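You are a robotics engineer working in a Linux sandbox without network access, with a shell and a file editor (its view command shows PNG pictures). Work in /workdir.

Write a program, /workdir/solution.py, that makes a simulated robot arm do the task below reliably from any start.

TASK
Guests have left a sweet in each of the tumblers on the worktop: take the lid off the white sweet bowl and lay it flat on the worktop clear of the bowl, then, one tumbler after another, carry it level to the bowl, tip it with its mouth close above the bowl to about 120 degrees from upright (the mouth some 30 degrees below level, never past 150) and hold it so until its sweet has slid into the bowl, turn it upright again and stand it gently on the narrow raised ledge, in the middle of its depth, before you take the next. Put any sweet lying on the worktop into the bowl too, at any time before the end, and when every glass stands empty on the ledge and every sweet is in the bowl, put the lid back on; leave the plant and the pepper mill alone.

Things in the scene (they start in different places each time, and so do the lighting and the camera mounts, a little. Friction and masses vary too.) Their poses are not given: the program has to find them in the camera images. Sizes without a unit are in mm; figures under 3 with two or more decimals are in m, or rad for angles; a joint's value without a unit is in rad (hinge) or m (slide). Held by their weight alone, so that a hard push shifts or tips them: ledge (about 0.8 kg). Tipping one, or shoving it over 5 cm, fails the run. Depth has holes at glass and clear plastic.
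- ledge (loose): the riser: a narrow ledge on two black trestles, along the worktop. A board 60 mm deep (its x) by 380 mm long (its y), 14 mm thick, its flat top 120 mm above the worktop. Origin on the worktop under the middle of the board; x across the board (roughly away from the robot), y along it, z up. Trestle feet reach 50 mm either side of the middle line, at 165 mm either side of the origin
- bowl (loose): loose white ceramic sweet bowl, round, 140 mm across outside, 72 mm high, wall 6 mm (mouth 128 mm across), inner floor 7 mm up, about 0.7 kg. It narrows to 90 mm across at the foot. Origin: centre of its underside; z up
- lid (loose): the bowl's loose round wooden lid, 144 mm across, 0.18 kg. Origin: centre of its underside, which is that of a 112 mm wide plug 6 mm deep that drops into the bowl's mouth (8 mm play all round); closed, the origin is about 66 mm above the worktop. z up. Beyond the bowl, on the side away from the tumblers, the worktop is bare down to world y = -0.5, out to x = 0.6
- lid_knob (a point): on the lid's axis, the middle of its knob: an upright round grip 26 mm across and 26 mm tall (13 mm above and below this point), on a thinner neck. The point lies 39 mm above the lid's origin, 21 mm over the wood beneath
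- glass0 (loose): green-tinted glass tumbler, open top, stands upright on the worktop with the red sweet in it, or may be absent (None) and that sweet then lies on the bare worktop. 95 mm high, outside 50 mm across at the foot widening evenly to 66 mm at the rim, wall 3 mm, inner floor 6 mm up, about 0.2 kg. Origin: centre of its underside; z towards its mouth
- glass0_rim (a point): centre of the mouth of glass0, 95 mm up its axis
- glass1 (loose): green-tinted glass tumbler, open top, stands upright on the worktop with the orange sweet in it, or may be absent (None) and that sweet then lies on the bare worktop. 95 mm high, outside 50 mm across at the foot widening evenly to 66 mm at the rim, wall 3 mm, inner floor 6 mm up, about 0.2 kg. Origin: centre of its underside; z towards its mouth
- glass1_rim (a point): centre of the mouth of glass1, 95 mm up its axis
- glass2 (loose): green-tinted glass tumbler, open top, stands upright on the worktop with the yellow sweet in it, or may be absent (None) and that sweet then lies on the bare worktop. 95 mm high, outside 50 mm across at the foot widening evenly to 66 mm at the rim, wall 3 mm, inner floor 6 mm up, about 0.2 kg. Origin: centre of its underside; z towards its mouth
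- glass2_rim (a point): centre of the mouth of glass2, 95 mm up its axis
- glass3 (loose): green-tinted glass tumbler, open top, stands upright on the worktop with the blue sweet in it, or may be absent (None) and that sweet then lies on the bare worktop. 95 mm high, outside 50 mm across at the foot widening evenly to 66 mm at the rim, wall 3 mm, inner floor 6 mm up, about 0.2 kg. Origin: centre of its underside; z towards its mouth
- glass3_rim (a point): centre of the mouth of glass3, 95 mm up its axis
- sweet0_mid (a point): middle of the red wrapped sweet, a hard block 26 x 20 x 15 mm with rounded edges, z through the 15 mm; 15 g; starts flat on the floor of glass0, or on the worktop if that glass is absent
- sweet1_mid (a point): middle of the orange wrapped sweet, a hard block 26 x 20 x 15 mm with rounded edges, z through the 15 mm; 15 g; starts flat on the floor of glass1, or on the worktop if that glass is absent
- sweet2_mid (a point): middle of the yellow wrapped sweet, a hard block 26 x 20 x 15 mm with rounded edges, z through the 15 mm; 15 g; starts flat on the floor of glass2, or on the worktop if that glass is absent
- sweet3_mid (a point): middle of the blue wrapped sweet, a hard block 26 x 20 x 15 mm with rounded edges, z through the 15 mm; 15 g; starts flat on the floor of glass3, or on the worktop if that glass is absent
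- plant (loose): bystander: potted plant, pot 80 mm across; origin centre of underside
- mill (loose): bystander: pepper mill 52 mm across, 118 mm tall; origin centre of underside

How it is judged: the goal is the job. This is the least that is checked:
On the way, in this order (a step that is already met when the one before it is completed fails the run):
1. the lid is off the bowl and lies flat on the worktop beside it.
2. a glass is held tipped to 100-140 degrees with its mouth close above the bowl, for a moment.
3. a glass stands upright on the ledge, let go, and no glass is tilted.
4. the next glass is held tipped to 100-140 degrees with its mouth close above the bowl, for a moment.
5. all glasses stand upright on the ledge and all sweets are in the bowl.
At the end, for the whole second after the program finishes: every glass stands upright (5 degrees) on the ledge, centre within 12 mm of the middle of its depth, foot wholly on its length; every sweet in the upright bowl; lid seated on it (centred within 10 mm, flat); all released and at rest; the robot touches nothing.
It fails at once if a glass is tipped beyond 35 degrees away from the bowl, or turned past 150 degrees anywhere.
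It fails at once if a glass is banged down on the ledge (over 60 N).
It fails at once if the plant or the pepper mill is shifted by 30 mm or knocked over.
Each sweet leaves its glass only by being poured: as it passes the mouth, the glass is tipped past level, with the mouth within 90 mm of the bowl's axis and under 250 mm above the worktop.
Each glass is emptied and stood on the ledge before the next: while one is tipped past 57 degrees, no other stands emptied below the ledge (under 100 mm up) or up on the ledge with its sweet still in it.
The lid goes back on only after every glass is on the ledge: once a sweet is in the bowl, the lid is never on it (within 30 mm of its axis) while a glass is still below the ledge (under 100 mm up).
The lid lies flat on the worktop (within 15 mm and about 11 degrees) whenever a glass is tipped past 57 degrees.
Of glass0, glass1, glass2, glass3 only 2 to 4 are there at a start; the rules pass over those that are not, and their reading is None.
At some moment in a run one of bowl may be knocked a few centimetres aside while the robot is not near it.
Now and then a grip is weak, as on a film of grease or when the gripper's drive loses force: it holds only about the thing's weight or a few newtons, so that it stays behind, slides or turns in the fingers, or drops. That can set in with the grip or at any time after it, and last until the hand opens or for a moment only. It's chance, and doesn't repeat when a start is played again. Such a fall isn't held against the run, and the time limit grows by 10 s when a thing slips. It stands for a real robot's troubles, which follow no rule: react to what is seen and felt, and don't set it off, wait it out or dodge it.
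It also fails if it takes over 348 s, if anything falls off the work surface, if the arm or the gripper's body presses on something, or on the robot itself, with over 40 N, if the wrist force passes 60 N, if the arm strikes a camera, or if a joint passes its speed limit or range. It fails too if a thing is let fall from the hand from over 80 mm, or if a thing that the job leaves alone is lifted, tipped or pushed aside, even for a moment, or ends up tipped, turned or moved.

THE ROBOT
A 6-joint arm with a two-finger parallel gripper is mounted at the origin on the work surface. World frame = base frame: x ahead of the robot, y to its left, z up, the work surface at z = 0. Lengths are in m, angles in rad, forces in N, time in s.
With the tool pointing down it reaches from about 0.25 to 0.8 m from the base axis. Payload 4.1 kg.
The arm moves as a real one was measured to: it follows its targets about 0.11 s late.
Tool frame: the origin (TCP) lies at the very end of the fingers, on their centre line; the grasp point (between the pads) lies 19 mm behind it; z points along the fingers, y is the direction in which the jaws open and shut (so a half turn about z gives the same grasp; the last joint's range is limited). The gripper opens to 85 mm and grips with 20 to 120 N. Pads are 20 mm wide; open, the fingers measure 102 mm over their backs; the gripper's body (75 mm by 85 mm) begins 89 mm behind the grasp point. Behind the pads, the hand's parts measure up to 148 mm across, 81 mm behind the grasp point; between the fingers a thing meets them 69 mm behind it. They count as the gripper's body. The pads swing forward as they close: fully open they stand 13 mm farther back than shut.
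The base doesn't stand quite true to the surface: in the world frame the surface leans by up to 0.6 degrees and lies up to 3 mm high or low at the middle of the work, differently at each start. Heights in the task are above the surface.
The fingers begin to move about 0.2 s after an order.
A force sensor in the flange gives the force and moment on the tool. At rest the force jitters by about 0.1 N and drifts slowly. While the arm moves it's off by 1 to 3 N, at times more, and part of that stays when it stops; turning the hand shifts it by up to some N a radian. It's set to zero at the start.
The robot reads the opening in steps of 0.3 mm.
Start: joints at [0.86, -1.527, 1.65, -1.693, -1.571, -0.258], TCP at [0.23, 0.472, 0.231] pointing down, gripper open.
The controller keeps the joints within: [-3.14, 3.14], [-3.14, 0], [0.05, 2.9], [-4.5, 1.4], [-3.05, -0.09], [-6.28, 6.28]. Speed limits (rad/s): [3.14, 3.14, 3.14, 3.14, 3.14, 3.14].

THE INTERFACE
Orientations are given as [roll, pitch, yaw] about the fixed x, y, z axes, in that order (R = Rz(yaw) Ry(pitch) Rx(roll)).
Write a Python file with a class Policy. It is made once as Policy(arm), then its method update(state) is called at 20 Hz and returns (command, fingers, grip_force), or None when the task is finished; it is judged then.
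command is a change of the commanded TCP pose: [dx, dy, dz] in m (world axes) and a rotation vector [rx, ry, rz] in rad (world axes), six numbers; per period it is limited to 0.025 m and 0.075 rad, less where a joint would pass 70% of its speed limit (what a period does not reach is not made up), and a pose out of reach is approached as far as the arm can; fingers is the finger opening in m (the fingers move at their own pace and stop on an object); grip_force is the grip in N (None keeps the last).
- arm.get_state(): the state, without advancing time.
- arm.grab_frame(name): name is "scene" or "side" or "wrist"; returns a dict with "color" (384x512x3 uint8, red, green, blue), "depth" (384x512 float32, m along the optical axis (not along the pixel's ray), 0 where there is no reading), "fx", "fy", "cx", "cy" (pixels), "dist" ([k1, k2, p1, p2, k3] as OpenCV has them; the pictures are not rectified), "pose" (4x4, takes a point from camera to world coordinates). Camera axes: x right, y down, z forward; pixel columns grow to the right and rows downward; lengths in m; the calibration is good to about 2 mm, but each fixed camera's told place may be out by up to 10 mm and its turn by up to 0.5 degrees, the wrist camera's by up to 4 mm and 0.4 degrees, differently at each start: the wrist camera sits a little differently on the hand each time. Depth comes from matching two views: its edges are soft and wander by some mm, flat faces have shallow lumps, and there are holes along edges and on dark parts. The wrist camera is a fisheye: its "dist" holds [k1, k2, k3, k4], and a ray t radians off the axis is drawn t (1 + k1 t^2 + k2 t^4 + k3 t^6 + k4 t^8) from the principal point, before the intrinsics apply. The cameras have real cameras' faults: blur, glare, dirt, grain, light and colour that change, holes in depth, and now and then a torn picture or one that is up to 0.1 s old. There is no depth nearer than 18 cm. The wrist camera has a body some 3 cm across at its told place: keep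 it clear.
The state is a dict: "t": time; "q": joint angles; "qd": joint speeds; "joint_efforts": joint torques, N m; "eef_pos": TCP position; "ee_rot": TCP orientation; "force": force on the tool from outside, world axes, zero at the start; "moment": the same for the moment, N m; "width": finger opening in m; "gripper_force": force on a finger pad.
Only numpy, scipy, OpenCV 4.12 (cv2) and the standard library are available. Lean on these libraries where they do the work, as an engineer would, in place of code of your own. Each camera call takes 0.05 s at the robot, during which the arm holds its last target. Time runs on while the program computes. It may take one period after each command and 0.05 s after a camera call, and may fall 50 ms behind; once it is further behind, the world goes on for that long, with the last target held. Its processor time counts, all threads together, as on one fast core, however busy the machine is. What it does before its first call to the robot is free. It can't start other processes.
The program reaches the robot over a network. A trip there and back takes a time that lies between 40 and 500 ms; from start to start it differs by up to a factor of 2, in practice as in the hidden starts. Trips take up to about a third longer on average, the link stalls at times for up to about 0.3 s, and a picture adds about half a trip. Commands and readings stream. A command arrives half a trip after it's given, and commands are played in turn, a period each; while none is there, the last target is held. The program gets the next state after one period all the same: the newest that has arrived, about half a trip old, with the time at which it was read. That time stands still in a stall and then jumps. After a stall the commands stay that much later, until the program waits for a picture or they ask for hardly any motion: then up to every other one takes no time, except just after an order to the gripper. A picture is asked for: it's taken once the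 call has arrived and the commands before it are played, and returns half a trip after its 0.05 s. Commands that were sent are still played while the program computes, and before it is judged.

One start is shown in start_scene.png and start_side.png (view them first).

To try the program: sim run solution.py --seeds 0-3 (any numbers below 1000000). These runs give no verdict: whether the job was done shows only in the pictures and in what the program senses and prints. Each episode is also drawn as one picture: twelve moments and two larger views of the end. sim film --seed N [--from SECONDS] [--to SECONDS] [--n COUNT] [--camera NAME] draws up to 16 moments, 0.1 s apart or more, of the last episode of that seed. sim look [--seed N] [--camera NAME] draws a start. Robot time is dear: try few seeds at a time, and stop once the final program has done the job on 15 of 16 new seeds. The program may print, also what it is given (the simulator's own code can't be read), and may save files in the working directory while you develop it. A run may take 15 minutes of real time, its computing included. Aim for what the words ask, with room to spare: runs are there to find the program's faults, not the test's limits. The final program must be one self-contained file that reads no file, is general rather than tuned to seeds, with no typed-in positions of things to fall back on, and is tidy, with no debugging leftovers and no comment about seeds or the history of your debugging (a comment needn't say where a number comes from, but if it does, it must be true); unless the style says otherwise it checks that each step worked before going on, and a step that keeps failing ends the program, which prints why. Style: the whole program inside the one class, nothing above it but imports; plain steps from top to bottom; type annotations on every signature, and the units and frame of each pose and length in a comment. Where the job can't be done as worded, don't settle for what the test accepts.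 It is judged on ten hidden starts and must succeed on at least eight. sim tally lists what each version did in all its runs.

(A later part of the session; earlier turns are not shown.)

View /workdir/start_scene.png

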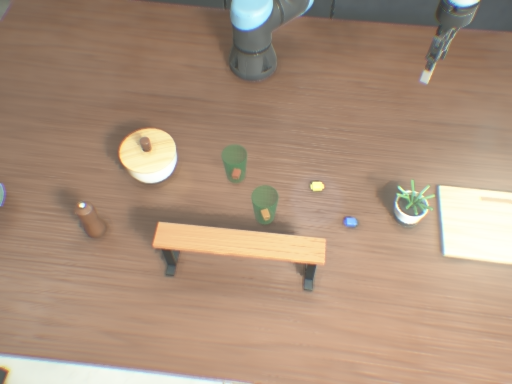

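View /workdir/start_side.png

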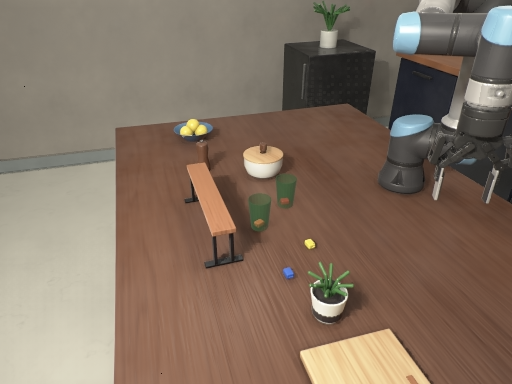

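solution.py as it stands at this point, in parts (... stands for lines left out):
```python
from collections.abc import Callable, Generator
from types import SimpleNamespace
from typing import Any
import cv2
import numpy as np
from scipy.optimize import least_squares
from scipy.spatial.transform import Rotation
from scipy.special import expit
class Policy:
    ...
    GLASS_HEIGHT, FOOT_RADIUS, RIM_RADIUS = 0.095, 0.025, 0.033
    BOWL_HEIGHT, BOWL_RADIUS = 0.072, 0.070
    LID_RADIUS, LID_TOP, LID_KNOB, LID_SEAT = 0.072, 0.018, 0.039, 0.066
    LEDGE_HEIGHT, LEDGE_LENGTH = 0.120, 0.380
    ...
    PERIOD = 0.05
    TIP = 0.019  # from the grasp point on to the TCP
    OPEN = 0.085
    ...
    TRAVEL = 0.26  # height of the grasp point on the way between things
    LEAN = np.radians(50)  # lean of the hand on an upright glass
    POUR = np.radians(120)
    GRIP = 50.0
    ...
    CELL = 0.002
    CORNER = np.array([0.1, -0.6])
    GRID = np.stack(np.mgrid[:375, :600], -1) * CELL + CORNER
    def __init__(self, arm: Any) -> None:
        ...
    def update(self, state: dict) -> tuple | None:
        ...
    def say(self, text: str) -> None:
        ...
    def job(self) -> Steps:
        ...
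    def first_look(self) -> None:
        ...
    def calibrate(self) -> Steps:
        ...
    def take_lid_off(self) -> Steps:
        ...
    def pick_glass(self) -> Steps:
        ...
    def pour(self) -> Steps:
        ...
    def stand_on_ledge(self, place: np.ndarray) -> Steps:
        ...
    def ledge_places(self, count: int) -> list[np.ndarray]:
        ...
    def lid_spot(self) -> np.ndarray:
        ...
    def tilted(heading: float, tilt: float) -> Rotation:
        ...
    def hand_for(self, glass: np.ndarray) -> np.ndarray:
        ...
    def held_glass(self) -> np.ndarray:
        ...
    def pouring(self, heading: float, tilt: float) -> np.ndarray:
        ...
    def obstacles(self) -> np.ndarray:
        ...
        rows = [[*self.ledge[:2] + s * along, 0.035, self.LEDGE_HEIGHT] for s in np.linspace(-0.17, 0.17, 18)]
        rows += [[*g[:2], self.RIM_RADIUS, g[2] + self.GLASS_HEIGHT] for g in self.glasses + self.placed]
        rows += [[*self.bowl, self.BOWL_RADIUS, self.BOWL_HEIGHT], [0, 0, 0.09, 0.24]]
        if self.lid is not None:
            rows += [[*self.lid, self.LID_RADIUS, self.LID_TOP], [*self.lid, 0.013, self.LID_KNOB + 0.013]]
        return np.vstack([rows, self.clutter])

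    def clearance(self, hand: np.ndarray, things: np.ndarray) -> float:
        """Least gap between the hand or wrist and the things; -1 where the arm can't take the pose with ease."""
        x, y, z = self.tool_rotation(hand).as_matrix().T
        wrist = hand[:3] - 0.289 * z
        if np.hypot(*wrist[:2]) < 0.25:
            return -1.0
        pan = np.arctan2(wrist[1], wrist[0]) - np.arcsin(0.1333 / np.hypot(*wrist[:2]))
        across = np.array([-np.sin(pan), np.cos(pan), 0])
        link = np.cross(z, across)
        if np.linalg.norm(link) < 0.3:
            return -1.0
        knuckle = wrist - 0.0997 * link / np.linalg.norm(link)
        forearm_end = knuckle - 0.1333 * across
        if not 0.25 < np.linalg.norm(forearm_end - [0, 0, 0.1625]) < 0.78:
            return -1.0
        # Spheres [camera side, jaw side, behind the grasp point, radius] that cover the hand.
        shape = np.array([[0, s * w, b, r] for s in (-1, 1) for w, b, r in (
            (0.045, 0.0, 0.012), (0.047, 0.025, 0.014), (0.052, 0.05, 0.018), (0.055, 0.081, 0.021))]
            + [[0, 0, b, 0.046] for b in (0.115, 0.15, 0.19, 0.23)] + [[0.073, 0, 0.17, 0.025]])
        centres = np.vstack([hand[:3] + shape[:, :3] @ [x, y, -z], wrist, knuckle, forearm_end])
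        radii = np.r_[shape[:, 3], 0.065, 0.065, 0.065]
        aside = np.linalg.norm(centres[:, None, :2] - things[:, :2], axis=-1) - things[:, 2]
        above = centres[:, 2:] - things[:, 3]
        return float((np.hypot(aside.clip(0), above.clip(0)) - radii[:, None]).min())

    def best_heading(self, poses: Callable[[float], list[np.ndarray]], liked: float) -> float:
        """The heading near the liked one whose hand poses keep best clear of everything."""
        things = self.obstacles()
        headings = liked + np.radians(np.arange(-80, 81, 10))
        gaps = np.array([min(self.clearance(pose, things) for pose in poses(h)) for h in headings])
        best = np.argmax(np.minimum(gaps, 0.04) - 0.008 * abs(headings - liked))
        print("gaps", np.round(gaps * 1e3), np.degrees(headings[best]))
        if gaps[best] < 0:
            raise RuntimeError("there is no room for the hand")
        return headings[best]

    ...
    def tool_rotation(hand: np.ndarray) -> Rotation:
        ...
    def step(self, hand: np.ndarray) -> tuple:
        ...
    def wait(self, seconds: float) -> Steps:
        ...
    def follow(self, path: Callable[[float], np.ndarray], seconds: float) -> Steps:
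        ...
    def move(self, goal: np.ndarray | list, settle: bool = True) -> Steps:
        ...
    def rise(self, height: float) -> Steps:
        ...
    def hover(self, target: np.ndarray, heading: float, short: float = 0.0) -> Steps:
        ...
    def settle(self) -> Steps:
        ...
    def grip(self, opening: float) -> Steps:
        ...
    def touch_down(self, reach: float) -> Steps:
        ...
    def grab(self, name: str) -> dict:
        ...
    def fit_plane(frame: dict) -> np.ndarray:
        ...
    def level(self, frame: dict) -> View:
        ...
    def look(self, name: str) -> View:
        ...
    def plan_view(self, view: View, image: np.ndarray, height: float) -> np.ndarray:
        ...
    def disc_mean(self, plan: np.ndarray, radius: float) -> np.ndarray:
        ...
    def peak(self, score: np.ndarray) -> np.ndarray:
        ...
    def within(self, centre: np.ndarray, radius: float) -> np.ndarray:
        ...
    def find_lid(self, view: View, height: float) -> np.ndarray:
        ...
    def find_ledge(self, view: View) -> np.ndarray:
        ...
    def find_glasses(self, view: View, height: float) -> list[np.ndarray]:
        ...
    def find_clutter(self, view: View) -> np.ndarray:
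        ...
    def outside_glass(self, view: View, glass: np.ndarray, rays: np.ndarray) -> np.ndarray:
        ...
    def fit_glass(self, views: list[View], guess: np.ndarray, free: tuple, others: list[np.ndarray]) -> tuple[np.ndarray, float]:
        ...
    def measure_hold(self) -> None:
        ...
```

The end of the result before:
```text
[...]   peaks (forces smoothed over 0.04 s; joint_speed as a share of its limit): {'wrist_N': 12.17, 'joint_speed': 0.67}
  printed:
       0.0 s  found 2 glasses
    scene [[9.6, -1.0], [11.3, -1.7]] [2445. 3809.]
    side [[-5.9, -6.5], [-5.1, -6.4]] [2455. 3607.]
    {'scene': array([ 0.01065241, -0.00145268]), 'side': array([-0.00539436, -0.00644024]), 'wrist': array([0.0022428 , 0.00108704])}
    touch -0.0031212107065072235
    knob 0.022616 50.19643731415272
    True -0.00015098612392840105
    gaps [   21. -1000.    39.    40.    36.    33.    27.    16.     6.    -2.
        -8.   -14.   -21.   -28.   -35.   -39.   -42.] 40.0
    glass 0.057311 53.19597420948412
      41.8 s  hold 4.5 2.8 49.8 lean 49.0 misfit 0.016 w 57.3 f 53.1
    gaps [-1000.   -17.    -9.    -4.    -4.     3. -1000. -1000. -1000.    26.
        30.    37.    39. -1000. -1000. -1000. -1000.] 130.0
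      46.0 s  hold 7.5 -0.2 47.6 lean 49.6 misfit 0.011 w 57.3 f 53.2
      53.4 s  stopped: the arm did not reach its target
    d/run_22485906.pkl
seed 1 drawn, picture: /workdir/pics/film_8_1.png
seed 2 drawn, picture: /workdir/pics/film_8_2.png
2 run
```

```bash
cd /workdir; cat > show.py <<'E'
import sys,pickle,cv2,numpy as np
fr,log=pickle.load(open(sys.argv[1],'rb')); t0,t1=map(float,sys.argv[2:4]); names=sys.argv[4].split(',') if len(sys.argv)>4 else None
ims=[]
for i,r in enumerate(fr):
    if t0<=r['t']<=t1 and (not names or r['name'] in names):
        f=r['frame']; sl={'scene':np.s_[60:270,60:400],'side':np.s_[80:290,100:440],'wrist':np.s_[70:280,86:426]}[r['name']]
        d=cv2.applyColorMap((f['depth']*(500 if r['name']=='wrist' else 600)%255).astype(np.uint8),cv2.COLORMAP_TURBO); d[f['depth']==0]=255
        im=np.hstack([f['color'][sl][...,::-1],d[sl]]).copy(); cv2.putText(im,f"{i} {r['name']} {r['t']:.1f}",(3,14),0,.5,(0,255,255),1); ims.append(im)
while len(ims)%3: ims.append(ims[0]*0)
cv2.imwrite('m.png',np.vstack([np.hstack(ims[i:i+3]) for i in range(0,len(ims),3)]))
E
python3 show.py d/run_22487981.pkl 30 64; python3 -c "
import pickle,numpy as np
np.set_printoptions(precision=2,suppress=True,linewidth=200)
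fr,log=pickle.load(open('d/run_22487981.pkl','rb'))
for l in log[::8]:
    if l['t']>41: print(round(l['t'],1),l['hand'],l['q'],l['qd'],l['force'],round(l['width']*1e3,1))
"
```

View /workdir/m.png

View /workdir/pics/film_8_1.png

```text
41.0 [0.43 0.03 0.05 1.57 0.87] [-0.69 -1.33  2.13 -1.72 -0.95 -2.47] [-0.  0. -0.  0. -0.  0.] [ 0.02  0.17 11.79] 58.3
41.4 [0.43 0.03 0.07 1.57 0.87] [-0.69 -1.33  2.12 -1.71 -0.95 -2.47] [-0.   -0.06 -0.03  0.1  -0.01  0.  ] [ 0.51  0.45 -5.6 ] 58.3
42.5 [0.43 0.03 0.1  1.57 0.87] [-0.69 -1.37  2.1  -1.66 -0.95 -2.47] [ 0.   -0.08 -0.05  0.12 -0.    0.  ] [ 1.99 -0.13 -6.75] 58.3
42.9 [0.43 0.03 0.16 1.57 0.87] [-0.69 -1.45  2.04 -1.5  -0.95 -2.47] [ 0.   -0.24 -0.23  0.47  0.    0.  ] [ 1.96 -0.16 -5.77] 58.3
43.3 [ 0.44 -0.01  0.16  1.67  0.87] [-0.69 -1.49  1.98 -1.4  -0.95 -2.48] [-0.03  0.11 -0.16  0.13 -0.09 -0.14] [ 0.37  1.37 -5.21] 58.3
43.7 [ 0.46 -0.12  0.16  1.94  0.87] [-0.72 -1.34  1.78 -1.27 -1.07 -2.64] [-0.1   0.61 -0.84  0.52 -0.48 -0.6 ] [ 2.32  0.7  -4.74] 58.3
44.1 [ 0.48 -0.22  0.16  2.2   0.87] [-0.75 -1.06  1.36 -1.03 -1.3  -2.89] [-0.05  0.69 -1.09  0.55 -0.57 -0.53] [ 3.    0.44 -4.15] 58.3
44.5 [ 0.48 -0.25  0.15  2.27  0.87] [-0.76 -0.85  1.01 -0.86 -1.47 -3.04] [-0.01  0.31 -0.53  0.25 -0.24 -0.21] [ 3.59  2.51 -5.5 ] 58.3
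44.9 [ 0.48 -0.25  0.13  2.27  0.87] [-0.77 -0.81  0.98 -0.86 -1.5  -3.06] [-0.    0.04  0.14 -0.18 -0.   -0.  ] [ 3.28  2.53 -4.14] 58.3
46.2 [ 0.48 -0.25  0.13  2.27  0.86] [-0.77 -0.8   0.99 -0.89 -1.5  -3.06] [ 0.  0. -0. -0. -0. -0.] [ 2.65  3.04 -4.84] 58.3
46.6 [ 0.49 -0.25  0.14  2.27  0.75] [-0.76 -0.82  1.01 -0.91 -1.5  -3.06] [ 0.   -0.14  0.15 -0.22 -0.01  0.02] [ 2.51  2.85 -5.37] 58.3
47.0 [ 0.49 -0.26  0.14  2.27  0.52] [-0.76 -0.92  1.13 -1.07 -1.51 -3.05] [ 0.02 -0.33  0.4  -0.56 -0.04  0.04] [ 2.49  3.93 -5.19] 58.3
47.4 [ 0.5  -0.27  0.14  2.27  0.21] [-0.75 -1.09  1.34 -1.37 -1.53 -3.03] [ 0.03 -0.48  0.65 -0.92 -0.07  0.06] [ 2.13  3.96 -2.96] 58.3
47.8 [ 0.5  -0.27  0.13  2.27 -0.15] [-0.73 -1.27  1.62 -1.78 -1.56 -3.  ] [ 0.06 -0.48  0.82 -1.22 -0.11  0.06] [ 2.1   4.34 -2.08] 58.3
48.2 [ 0.5  -0.27  0.12  2.27 -0.52] [-0.7  -1.44  1.98 -2.35 -1.62 -2.98] [ 0.09 -0.26  0.84 -1.49 -0.17  0.04] [ 1.34  5.21 -0.99] 58.3
48.6 [ 0.49 -0.26  0.12  2.27 -0.84] [-0.66 -1.46  2.28 -2.98 -1.7  -2.98] [ 0.11  0.13  0.61 -1.57 -0.2  -0.01] [ 0.28  5.98 -1.53] 58.3
49.0 [ 0.49 -0.25  0.13  2.27 -1.08] [-0.62 -1.35  2.46 -3.55 -1.77 -2.99] [ 0.1   0.42  0.3  -1.37 -0.18 -0.07] [-0.23  7.07 -1.72] 58.3
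49.4 [ 0.48 -0.25  0.14  2.27 -1.21] [-0.59 -1.17  2.52 -4.01 -1.83 -3.02] [ 0.06  0.42  0.07 -0.89 -0.11 -0.08] [-0.19  7.25 -2.98] 58.3
49.8 [ 0.48 -0.25  0.14  2.27 -1.22] [-0.57 -1.06  2.53 -4.24 -1.86 -3.04] [ 0.01  0.09  0.   -0.17 -0.02 -0.02] [-0.37  7.25 -2.43] 58.3
50.2 [ 0.48 -0.25  0.14  2.27 -1.22] [-0.57 -1.06  2.53 -4.25 -1.86 -3.04] [ 0.  0. -0.  0.  0. -0.] [-1.02  7.28 -2.3 ] 58.3
50.6 [ 0.48 -0.25  0.14  2.27 -1.22] [-0.57 -1.06  2.53 -4.25 -1.86 -3.04] [ 0.  0. -0.  0.  0. -0.] [-1.11  7.62 -2.14] 58.3
52.0 [ 0.48 -0.25  0.13  2.27 -1.13] [-0.57 -1.07  2.53 -4.23 -1.86 -3.04] [-0.02 -0.12 -0.    0.24  0.03  0.02] [-0.88  7.89 -2.47] 58.3
52.4 [ 0.49 -0.26  0.12  2.27 -0.89] [-0.59 -1.21  2.52 -3.94 -1.82 -3.02] [-0.09 -0.52 -0.12  1.18  0.14  0.09] [-1.16  8.64 -1.73] 58.3
52.8 [ 0.5  -0.27  0.12  2.27 -0.52] [-0.64 -1.41  2.4  -3.35 -1.75 -2.98] [-0.13 -0.36 -0.47  1.68  0.23  0.06] [-0.33  7.43 -1.93] 58.1
53.2 [ 0.5  -0.27  0.13  2.27 -0.09] [-0.69 -1.47  2.12 -2.62 -1.65 -2.98] [-0.12  0.09 -0.91  1.85  0.22 -0.02] [ 0.72  6.47 -2.26] 58.1
53.6 [ 0.5  -0.27  0.14  2.27  0.32] [-0.73 -1.33  1.73 -1.95 -1.58 -3.  ] [-0.08  0.51 -0.99  1.52  0.15 -0.07] [ 1.94  4.09 -2.23] 58.1
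54.0 [ 0.49 -0.26  0.14  2.27  0.65] [-0.75 -1.11  1.37 -1.42 -1.53 -3.02] [-0.04  0.56 -0.79  1.11  0.09 -0.07] [ 3.06  3.66 -3.19] 58.1
54.4 [ 0.48 -0.25  0.13  2.27  0.84] [-0.76 -0.92  1.13 -1.07 -1.51 -3.05] [-0.02  0.4  -0.47  0.67  0.04 -0.05] [ 3.65  2.65 -3.84] 58.1
54.8 [ 0.48 -0.25  0.13  2.27  0.87] [-0.77 -0.81  1.01 -0.9  -1.5  -3.06] [-0.    0.12 -0.13  0.18  0.01 -0.02] [ 3.18  3.21 -5.14] 58.1
56.2 [ 0.48 -0.25  0.15  2.27  0.87] [-0.77 -0.8   0.99 -0.88 -1.5  -3.06] [ 0. -0. -0.  0. -0. -0.] [ 3.59  4.17 -5.3 ] 58.1
56.6 [ 0.48 -0.25  0.19  2.27  0.87] [-0.76 -0.82  0.94 -0.82 -1.5  -3.06] [ 0.   -0.05 -0.26  0.31  0.    0.  ] [ 3.33  2.46 -5.92] 58.1
57.0 [ 0.49 -0.23  0.19  2.18  0.87] [-0.76 -0.83  0.88 -0.75 -1.49 -3.06] [-0.   -0.04  0.06 -0.02  0.06  0.05] [ 2.74  3.32 -4.51] 58.1
57.4 [ 0.49 -0.17  0.19  1.9   0.87] [-0.77 -0.9   1.01 -0.82 -1.39 -2.97] [-0.03 -0.34  0.58 -0.32  0.44  0.39] [ 3.5   2.3  -4.81] 58.1
57.8 [ 0.51 -0.08  0.19  1.46  0.87] [-0.79 -1.1   1.33 -1.02 -1.16 -2.75] [-0.02 -0.65  1.03 -0.71  0.7   0.77] [ 3.04  0.66 -4.85] 58.1
58.2 [0.52 0.03 0.19 0.97 0.87] [-0.77 -1.4   1.8  -1.43 -0.86 -2.3 ] [ 0.15 -0.86  1.26 -1.44  0.7   1.55] [ 0.27 -1.7  -4.86] 58.1
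58.6 [0.54 0.12 0.19 0.53 0.87] [-0.64 -1.67  2.24 -2.2  -0.72 -1.49] [ 0.5  -0.31  0.77 -2.13 -0.09  2.18] [-1.64 -2.93 -4.52] 58.1
59.0 [0.55 0.19 0.19 0.22 0.87] [-0.34 -1.67  2.42 -2.95 -0.96 -0.66] [ 0.96  0.21  0.11 -1.37 -1.09  1.79] [-4.33 -1.12 -4.78] 58.1
59.4 [0.55 0.21 0.19 0.11 0.87] [-0.02 -1.58  2.39 -3.21 -1.37 -0.18] [ 0.54  0.18 -0.14 -0.18 -0.71  0.65] [-5.25 -0.28 -4.48] 58.1
59.8 [0.59 0.22 0.19 0.11 0.87] [ 0.07 -1.54  2.35 -3.23 -1.48 -0.08] [ 0.01  0.15 -0.16  0.   -0.02  0.02] [-7.17 -1.16 -5.36] 58.1
60.2 [0.66 0.23 0.19 0.11 0.87] [ 0.07 -1.41  2.2  -3.22 -1.49 -0.07] [ 0.01  0.38 -0.47  0.09 -0.01  0.01] [-6.38 -1.51 -4.98] 58.1
60.6 [0.66 0.23 0.19 0.11 0.87] [ 0.08 -1.32  2.09 -3.19 -1.49 -0.07] [ 0.    0.03 -0.04  0.01 -0.    0.  ] [-5.53 -1.18 -5.31] 58.1
61.0 [0.66 0.23 0.19 0.11 0.87] [ 0.08 -1.31  2.08 -3.19 -1.49 -0.07] [-0.  0. -0. -0.  0.  0.] [-5.55 -0.52 -5.4 ] 58.1
61.4 [0.66 0.23 0.19 0.11 0.87] [ 0.08 -1.31  2.08 -3.19 -1.49 -0.07] [ 0.  0.  0. -0.  0. -0.] [-5.84 -1.08 -5.26] 58.1
61.8 [0.66 0.23 0.19 0.11 0.87] [ 0.08 -1.31  2.08 -3.19 -1.49 -0.07] [-0.  0.  0. -0. -0.  0.] [-5.45 -0.91 -5.31] 58.1
62.2 [0.66 0.23 0.19 0.11 0.87] [ 0.08 -1.31  2.08 -3.19 -1.49 -0.07] [ 0.  0.  0. -0.  0.  0.] [-5.67 -0.85 -5.12] 58.1
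62.6 [0.66 0.23 0.19 0.11 0.87] [ 0.08 -1.31  2.08 -3.19 -1.49 -0.07] [ 0.  0.  0.  0. -0.  0.] [-5.96 -0.92 -5.1 ] 58.1
63.0 [0.66 0.23 0.19 0.11 0.87] [ 0.08 -1.31  2.08 -3.19 -1.49 -0.07] [ 0.  0. -0.  0. -0.  0.] [-5.83 -1.09 -5.23] 58.1
```

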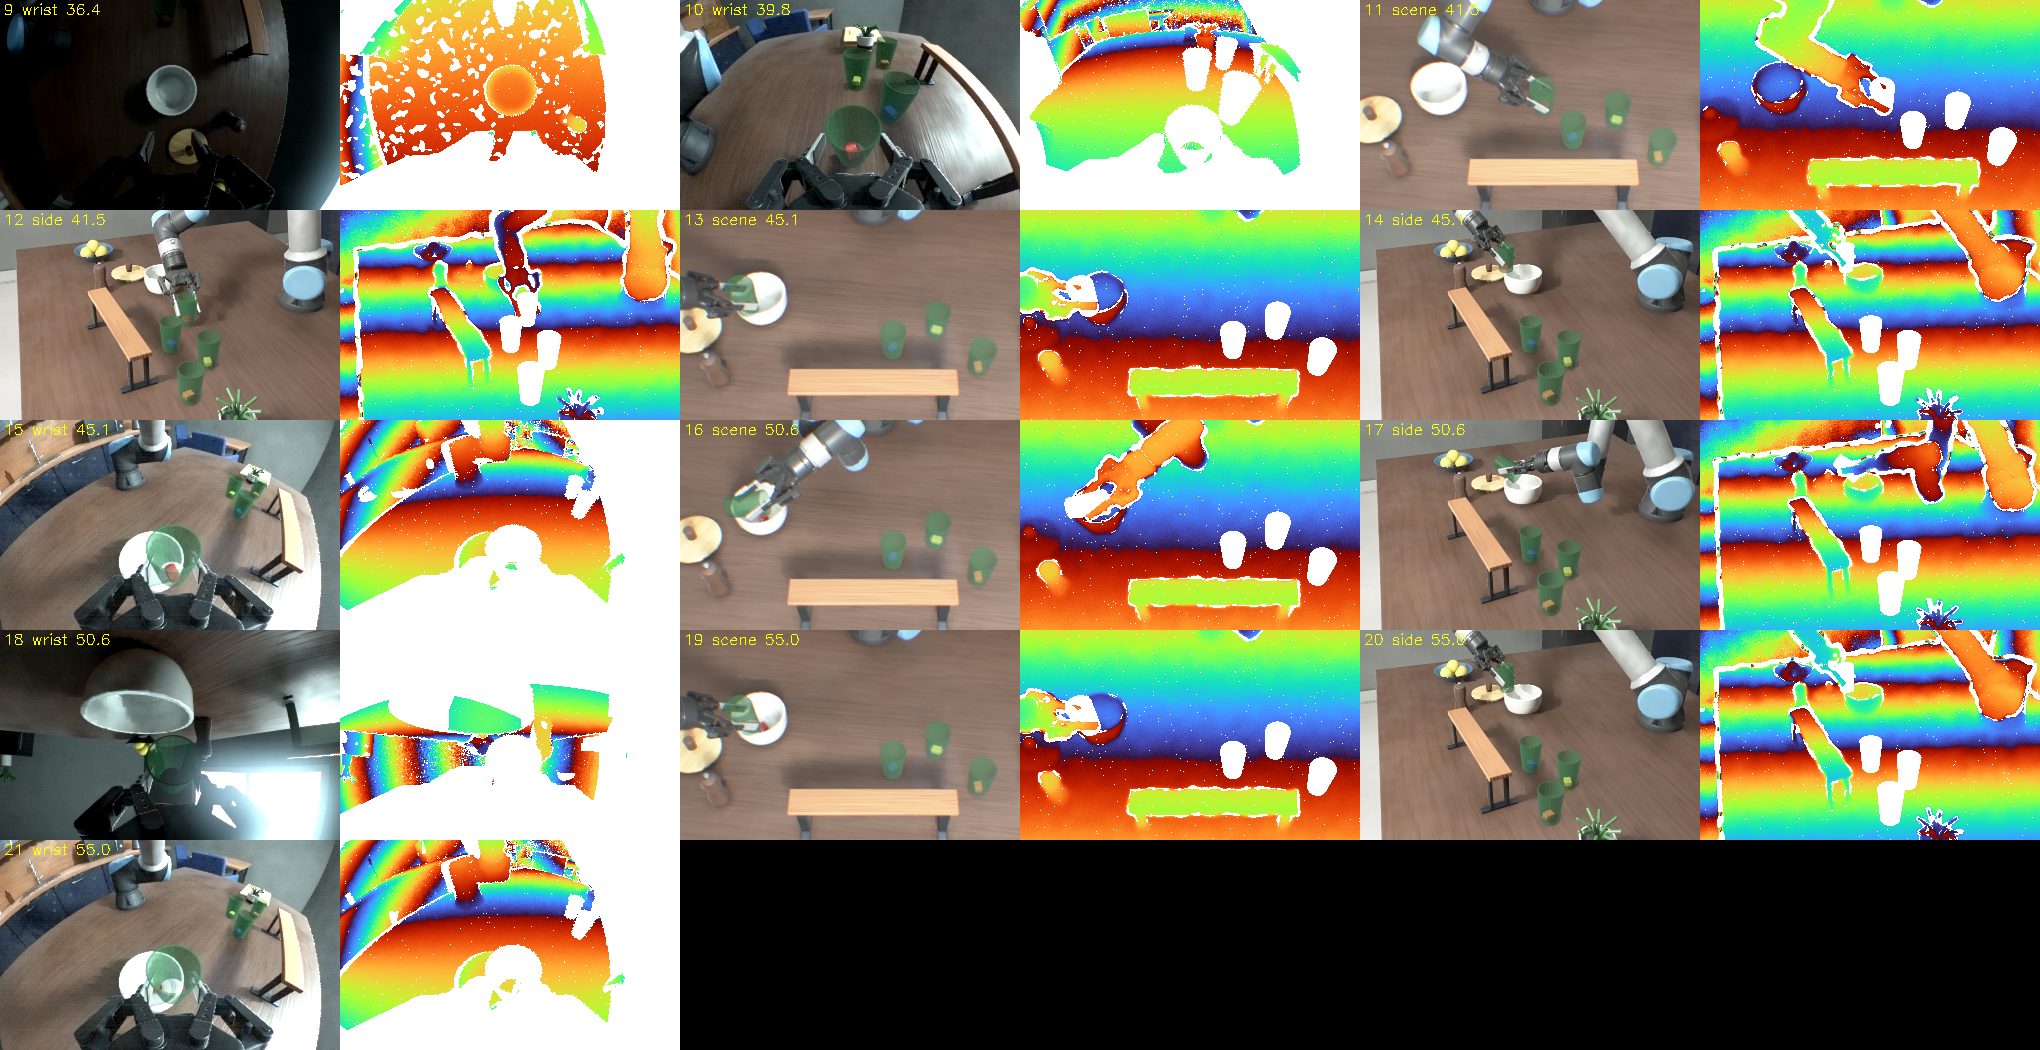

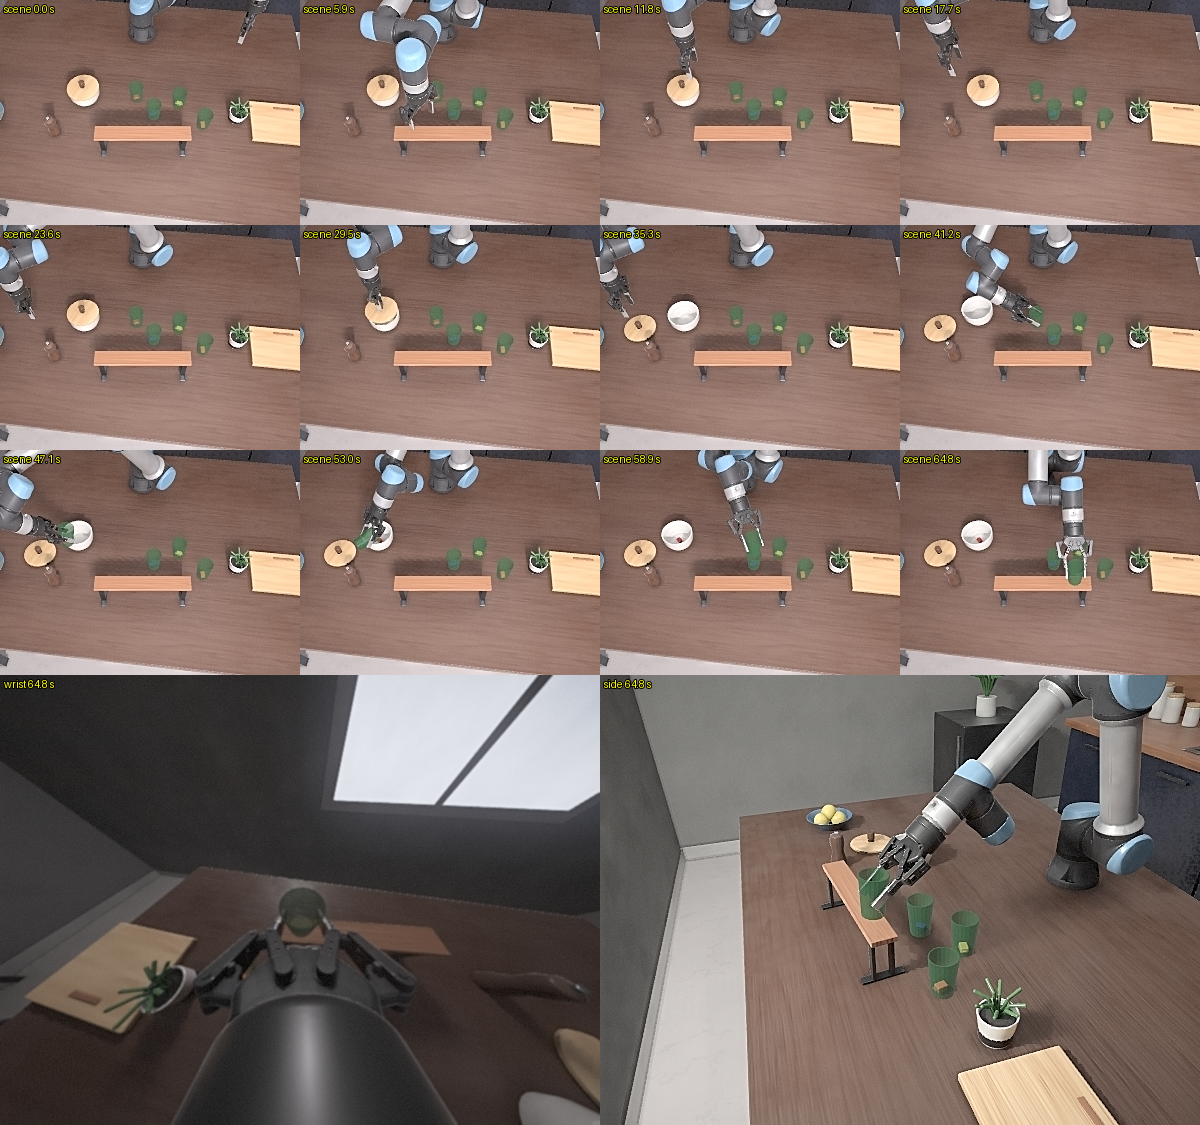

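```bash
cd /workdir; python3 - <<'E'
import re
s=open('solution.py').read()
a=s.index('    def clearance('); b=s.index('    def best_heading(')
s=s[:a]+'''    def arm_pose(self, hand: np.ndarray) -> tuple[np.ndarray, np.ndarray]:
        """The joint angles for a hand pose, and the places of the three wrist joints (UR5e geometry)."""
        x, _, z = self.tool_rotation(hand).as_matrix().T
        upper_arm, forearm = 0.425, 0.3922
        third = hand[:3] - 0.289 * z
        pan = np.arctan2(third[1], third[0]) - np.arcsin(min(0.1333 / np.hypot(*third[:2]), 1))
        out, across = np.array([[np.cos(pan), np.sin(pan), 0], [-np.sin(pan), np.cos(pan), 0]])
        link = np.cross(z, across) / np.linalg.norm(np.cross(z, across))
        second = third - 0.0997 * link
        first = second - 0.1333 * across
        reach, height = first @ out, first[2] - 0.1625
        elbow = np.arccos(np.clip((reach ** 2 + height ** 2 - upper_arm ** 2 - forearm ** 2) / (2 * upper_arm * forearm), -1, 1))
        shoulder = -np.arctan2(height, reach) - np.arctan2(forearm * np.sin(elbow), upper_arm + forearm * np.cos(elbow))
        pitch = -np.pi / 2 - np.arctan2(link[2], link @ out) - shoulder - elbow
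        joints = np.array([pan, shoulder, elbow, pitch, -np.arccos(z @ across), np.arctan2(x @ np.cross(z, link), x @ link)])
        return joints, np.array([first, second, third])

    def clearance(self, hand: np.ndarray, things: np.ndarray) -> float:
        """Least gap between the hand or wrist and the things; -1 where the arm can't take the pose with ease."""
        joints, wrist = self.arm_pose(hand)
        if not (0.4 < joints[2] < 2.6 and -4.1 < joints[3] < 1.0 and -2.8 < joints[4] < -0.35):
            return -1.0
        # Spheres [camera side, jaw side, along the fingers, radius] from the grasp point that cover the hand.
        shape = np.array([[0, side * wide, -back, radius] for side in (-1, 1) for wide, back, radius in (
            (0.045, 0.0, 0.012), (0.047, 0.025, 0.014), (0.052, 0.05, 0.018), (0.055, 0.081, 0.021))]
            + [[0, 0, -back, 0.046] for back in (0.115, 0.15, 0.19, 0.23)] + [[0.073, 0, -0.17, 0.025]])
        centres = np.vstack([hand[:3] + self.tool_rotation(hand).apply(shape[:, :3]), wrist])
        radii = np.r_[shape[:, 3], 0.065, 0.065, 0.065]
        aside = np.linalg.norm(centres[:, None, :2] - things[:, :2], axis=-1) - things[:, 2]
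        above = centres[:, 2:] - things[:, 3]
        return float((np.hypot(aside.clip(0), above.clip(0)) - radii[:, None]).min())

'''+s[b:]
open('solution.py','w').write(s)
E
cat > off.py <<'E'
import pickle,glob,numpy as np,cv2,importlib,solution
class Arm:
    def __init__(s,st): s.st=st; s.f=None
    def get_state(s): return s.st
    def grab_frame(s,n): return s.f
def load(fn):
    fr,log=pickle.load(open(fn,'rb')); P=solution.Policy(Arm(log[0])); return P,fr,log
def at(P,r):
    for k,v in r['attrs'].items(): setattr(P,k,pickle.loads(pickle.dumps(v)))
    P.hand=r['hand']; P.arm.f=r['frame']; P.state=dict(P.state,t=r['t'],width=r['width']); return solution.Policy.look(P,r['name'])
E
cat > k.py <<'E'
from off import *
np.set_printoptions(precision=2,suppress=True,linewidth=220)
P,fr,log=load('d/run_22487981.pkl'); l=log[-1]; print(P.arm_pose(l['hand'])[0],l['q'])
H=np.radians(np.arange(-150,31,10)); print('     ',np.degrees(H).astype(int))
for fn in sorted(glob.glob('d/cap*')):
    fr,log=pickle.load(open(fn,'rb')); P=solution.Policy(Arm(log[0])); P.arm.f=fr[0][1]; P.first_look(); P.lid=P.lid_spot(); P.hold=np.array([.004,.047,np.radians(50)])
    print(P.bowl,P.ledge,P.lid)
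    G=P.glasses[::-1]
    while G:
        g=G.pop(0); P.glasses=G; T=P.obstacles()
        print(g[:2],np.array([max(-99,P.clearance(P.hand_for(np.r_[g[:3],h,0]),T)*1e3) for h in H]).astype(int))
        if len(G)==0 or len(G)==3: print('  pour     ',np.array([max(-99,min(P.clearance(P.pouring(h,t),T) for t in np.radians([0,30,60,90,120,132]))*1e3) for h in H]).astype(int))
    print(np.array([P.arm_pose(P.pouring(np.radians(-105),t))[0] for t in np.radians([0,60,120,132])]))
E
python3 k.py
```

```text
[ 0.15 -1.29  2.05 -3.2  -1.61  0.03] [ 0.08 -1.31  2.08 -3.19 -1.49 -0.07]
      [-150 -140 -130 -119 -110 -100  -90  -80  -70  -59  -50  -40  -29  -20  -10    0   10   20   29]
   0.0 s  found 3 glasses
[ 0.44 -0.21] [0.65 0.04 0.02] [ 0.41 -0.42]
[0.53 0.33] [ 24  17   6   0   0   0  -7 -13 -14 -11  -2   3   0   2  11  14   9   0  -5]
[0.41 0.24] [ 79  75  60  51  48  52  64  77  90  93  95 101 110 109  85 -99 -99 -99 -99]
[0.42 0.02] [ 35  47  56  62  65  69  66  63  63  64  66 -99 -99 -99 -99 -99 -99 -99 -99]
  pour      [-99  34  34  34  34  34  34  34  34 -99 -99 -99 -99 -99 -99 -99  -2  -4  -4]
[[-0.16 -1.37  2.05 -2.13 -2.44  1.73]
 [-0.68 -1.56  2.   -1.94 -1.41  1.15]
 [-1.08 -1.12  1.72 -1.06 -0.88  0.31]
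 [-1.11 -0.98  1.63 -0.83 -0.86  0.12]]
   0.0 s  found 2 glasses
[ 0.47 -0.19] [ 0.66  0.04 -0.1 ] [ 0.43 -0.39]
[0.43 0.23] [ 38  49  58  62  55  55  60  66  68  69  71  69  69  70  73 -99 -99 -99 -99]
[0.54 0.12] [-22 -17  -6   0   5  14  24  35  40  43  48  53  60  67  71  73  66  59  52]
  pour      [-99 -99  34  34  34  34  34  34  34  22 -99 -99 -99 -99 -99 -99 -15 -23 -12]
[[-0.11 -1.29  1.93 -2.03 -2.43  1.81]
 [-0.59 -1.49  1.93 -1.95 -1.41  1.24]
 [-1.   -1.11  1.7  -1.09 -0.81  0.36]
 [-1.04 -0.97  1.6  -0.84 -0.78  0.14]]
   0.0 s  found 4 glasses
[ 0.47 -0.21] [0.69 0.09 0.11] [ 0.45 -0.42]
[0.56 0.33] [-99 -99  20  19  14  10   2   0   2   2   6  13  17  14  17  15  14  13   3]
  pour      [-99  34  34  34  34  34  34  34  34  34 -99 -99 -99 -99 -99 -99  13  -3  -4]
[0.46 0.22] [ 28  37  38  41  46  53  60  67  75  83  82  74  66  58  51  45 -99 -99 -99]
[0.53 0.12] [-18 -13  -3   8  19  25  33  41  36  32  31  23  15   3  -6 -11 -10  -8 -16]
[0.45 0.03] [ 44  51  58  73  93 117 126 135 143 131  98  67 -99 -99 -99 -99 -99 -99 -99]
  pour      [-99  34  34  34  34  34  34  34  34  34 -99 -99 -99 -99 -99 -99  13  -3  -4]
[[-0.15 -1.29  1.94 -2.09 -2.44  1.75]
 [-0.62 -1.47  1.91 -1.95 -1.41  1.2 ]
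 [-1.02 -1.07  1.65 -1.06 -0.82  0.35]
 [-1.05 -0.93  1.55 -0.81 -0.8   0.14]]
   0.0 s  found 2 glasses
[ 0.44 -0.22] [ 0.68  0.07 -0.05] [ 0.44 -0.43]
[0.53 0.33] [37 28 22 21 22 12  5  1  3  6 12 21 21 24 26 19 18 18  7]
[0.44 0.21] [ 65  64  64  65  69  74  80  87  95 102 110 103  95  88  81 -99 -99 -99 -99]
  pour      [-99  34  34  34  34  34  34  34  34  34 -99 -99 -99 -99 -99 -99  10  -4  -4]
[[-0.19 -1.34  2.03 -2.17 -2.44  1.68]
 [-0.69 -1.52  1.96 -1.94 -1.41  1.14]
 [-1.08 -1.09  1.66 -1.04 -0.87  0.31]
 [-1.11 -0.95  1.57 -0.81 -0.86  0.12]]
   0.0 s  found 4 glasses
[ 0.52 -0.19] [ 0.69  0.05 -0.03] [ 0.46 -0.39]
[0.55 0.33] [26 18  9  6 10  4 -4 -8 -7 -1  7 -4  5 12 19 13 12 12  1]
  pour      [-99 -99  34  34  34  34  34  34  30   9  -9 -24 -99 -99 -99  12  -9 -24 -20]
[0.46 0.22] [ 30  39  40  43  48  54  61  59  39  35  24  33  57  60  54  48 -99 -99 -99]
[0.53 0.11] [ -7   1  14  28  33  40  40  35  31  28  24  15   5  -5 -12 -13  -8 -15 -19]
[0.44 0.03] [ 51  58  71  92 118 128 138 146 154 125  92 -99 -99 -99 -99 -99 -99 -99 -99]
  pour      [-99 -99  34  34  34  34  34  34  30   9  -9 -24 -99 -99 -99  12  -9 -24 -20]
[[-0.11 -1.19  1.78 -1.98 -2.43  1.81]
 [-0.55 -1.38  1.8  -1.95 -1.4   1.28]
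 [-0.94 -1.03  1.58 -1.08 -0.75  0.4 ]
 [-0.97 -0.89  1.48 -0.79 -0.72  0.16]]
```

```bash
cd /workdir; cat > b.py <<'E'
from off import *
np.set_printoptions(precision=1,suppress=True,linewidth=220)
ims=[]
for fn in sorted(glob.glob('d/run*')):
    P,fr,log=load(fn)
    for i,r in enumerate(fr):
        if i<9 or (r['name']=='wrist' and i!=9): continue
        v=at(P,r); z=v.points[...,2]
        rim=P.plan_view(v,(z>0.052)&(z<0.082),0.069)
        k=np.hypot(*np.mgrid[-45:46,-45:46])*P.CELL
        ring=np.exp(-((k-0.067)/0.004)**2); ring/=ring.sum()
        s=cv2.filter2D(rim,-1,ring)*P.within(P.bowl,0.08)
        print(i,r['name'],(P.peak(s)-P.bowl)*1e3,round(s.max(),2))
        c=((P.bowl-P.CORNER)/P.CELL).astype(int); sl=np.s_[c[0]-50:c[0]+50,c[1]-50:c[1]+50]
        h=P.plan_view(v,np.nan_to_num(z),0.069)[sl]
        ims.append(cv2.resize(np.vstack([cv2.applyColorMap(np.uint8(np.clip(h/.1*255,0,255)),cv2.COLORMAP_TURBO),P.plan_view(v,v.color,0.069)[sl][...,::-1].astype(np.uint8)]),None,fx=1.4,fy=1.4))
rows=[np.hstack(ims)]
R=[]
for fn in sorted(glob.glob('d/cap*')):
    fr,log=pickle.load(open(fn,'rb')); P=solution.Policy(Arm(log[0])); row=[]
    for i in (0,4,9):
        P.arm.f=fr[i][1]; v=P.look(fr[i][0]); sl=np.s_[130:260,280:500]
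        row+=[P.plan_view(v,v.color,0.012)[sl][...,::-1].astype(np.uint8),cv2.applyColorMap(np.uint8(np.clip((P.plan_view(v,np.nan_to_num(v.points[...,2],nan=-1),0.012)[sl]+.005)/.025*255,0,255)),cv2.COLORMAP_TURBO)]
    R.append(np.hstack(row))
R=np.vstack(R); R=cv2.resize(R,None,fx=rows[0].shape[1]/R.shape[1],fy=rows[0].shape[1]/R.shape[1])
cv2.imwrite('m.png',np.vstack([rows[0],R]))
E
python3 b.py
```

View /workdir/m.png

```text
9 wrist [ 1.1 -0.4] 0.65
11 scene [11.1  1.6] 0.67
12 side [ 7.1 19.6] 0.6
13 scene [ 45.1 -22.4] 0.56
14 side [49.1 -4.4] 0.69
9 wrist [ 0.6 -1.6] 0.73
11 scene [-25.4 -31.6] 0.68
12 side [-31.4 -15.6] 0.41
13 scene [-21.4 -33.6] 0.5
14 side [-27.4 -23.6] 0.74
16 scene [-27.4 -31.6] 0.39
17 side [-23.4 -13.6] 0.78
19 scene [-21.4 -33.6] 0.49
20 side [-29.4 -21.6] 0.75
```

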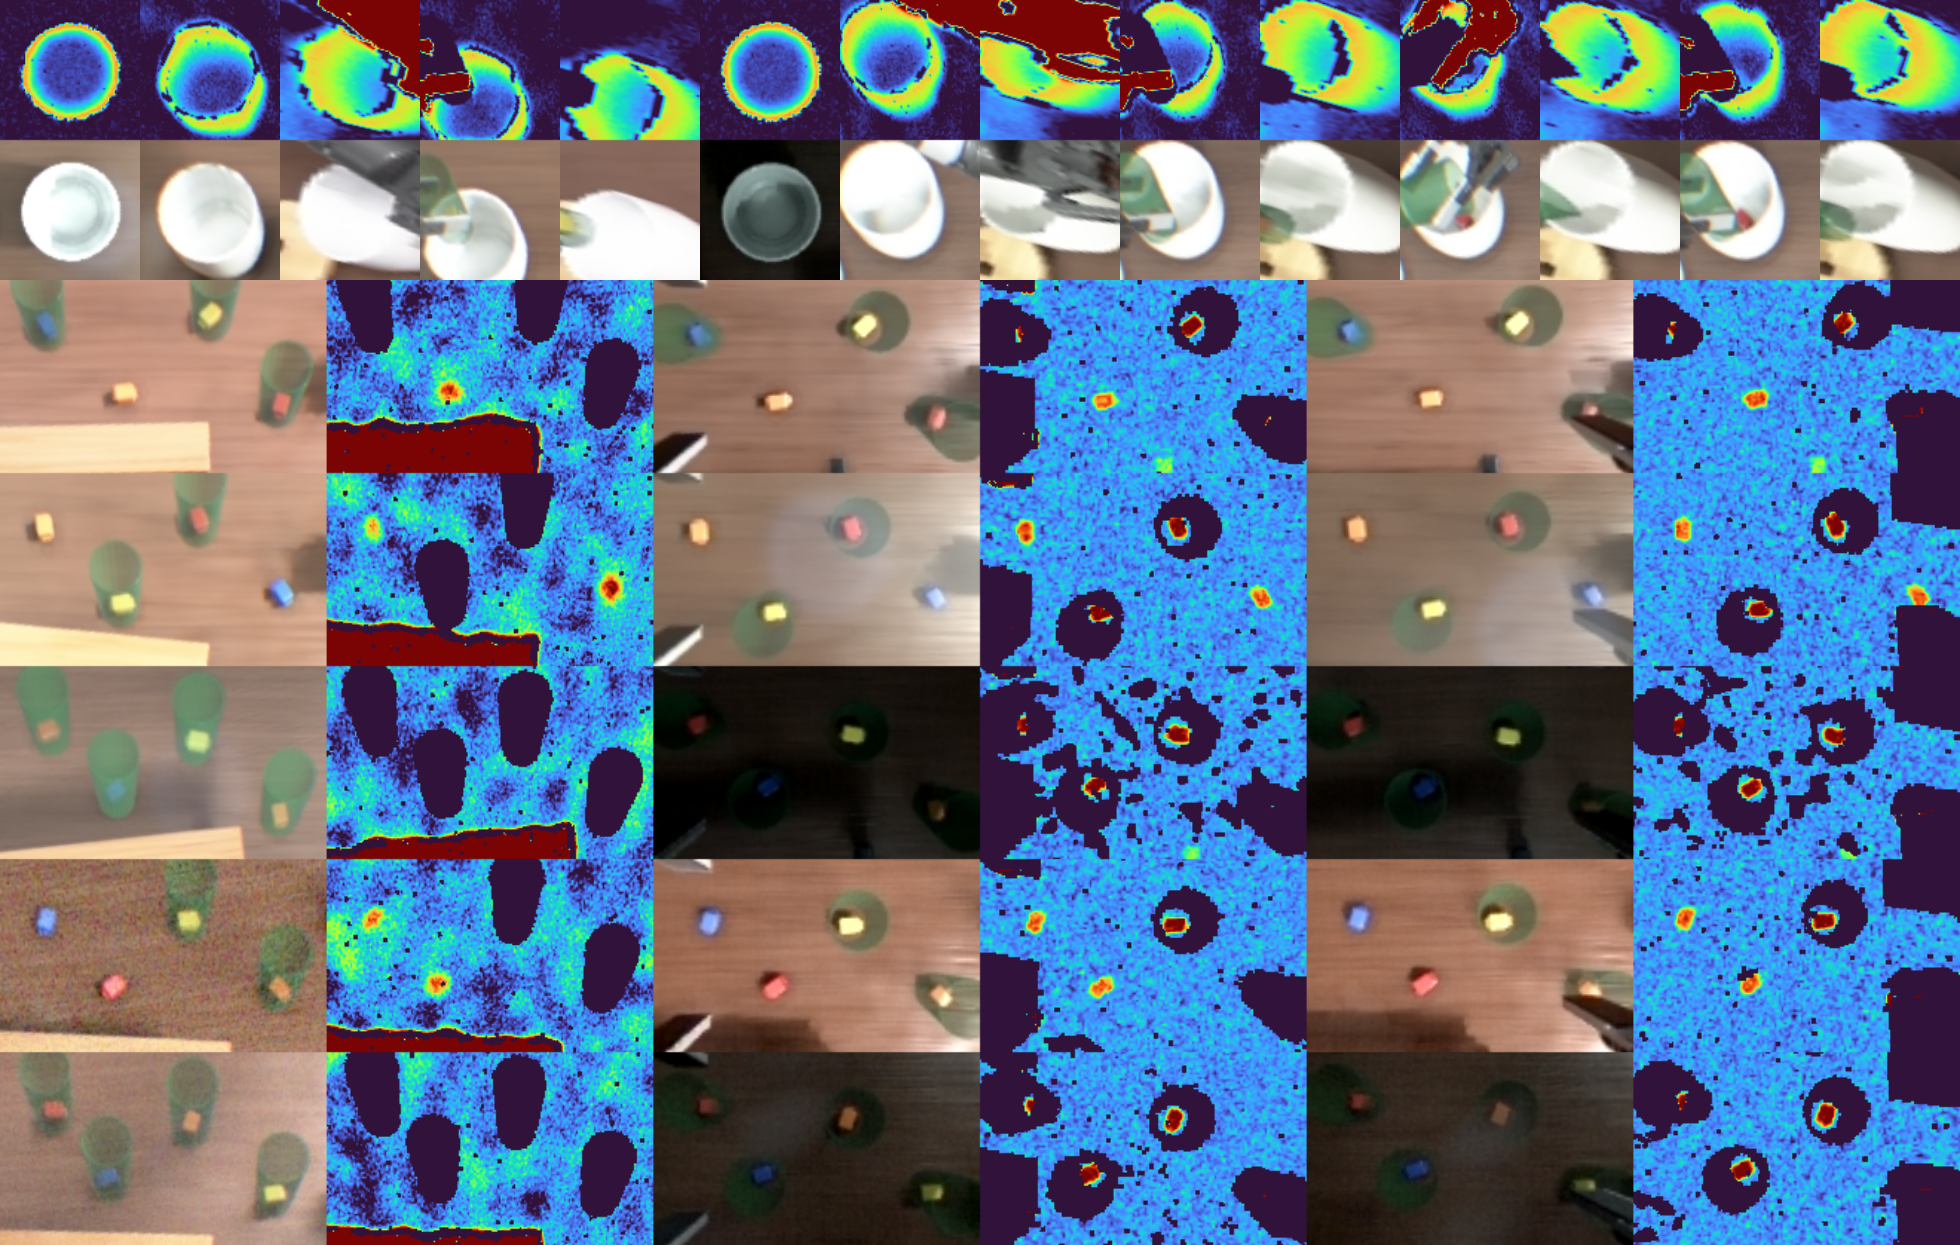

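```bash
cd /workdir; sim film --seed 1 --from 36 --to 41 --n 12 --camera side; cat > b.py <<'E'
from off import *
np.set_printoptions(precision=1,suppress=True,linewidth=220)
for fn in sorted(glob.glob('d/run*')):
    P,fr,log=load(fn); v=at(P,fr[9]); p=v.points.reshape(-1,3); r=np.hypot(*(p[:,:2]-P.bowl).T)
    print(np.array([[k,np.nanmedian(p[abs(r-k/1e3)<.001,2])*1e3] for k in range(10,74,3)]).T)
E
python3 b.py
```

```text
picture: /workdir/pics/part_0_1.png
[[ 10.   13.   16.   19.   22.   25.   28.   31.   34.   37.   40.   43.   46.   49.   52.   55.   58.   61.   64.   67.   70.   73. ]
 [  7.3   6.6   6.9   6.5   6.7   6.8   6.9   7.2   6.7   6.8   7.    7.3   8.2  10.8  12.8  17.2  25.3  34.9  59.1  70.4  68.3 224.2]]
[[ 10.   13.   16.   19.   22.   25.   28.   31.   34.   37.   40.   43.   46.   49.   52.   55.   58.   61.   64.   67.   70.   73. ]
 [  7.3   6.9   6.9   6.9   6.8   6.3   6.6   6.6   6.8   7.6   7.    7.3   8.1  10.2  12.9  15.9  22.9  31.8  56.8  71.7  66.6 227.3]]
```

View /workdir/pics/part_0_1.png

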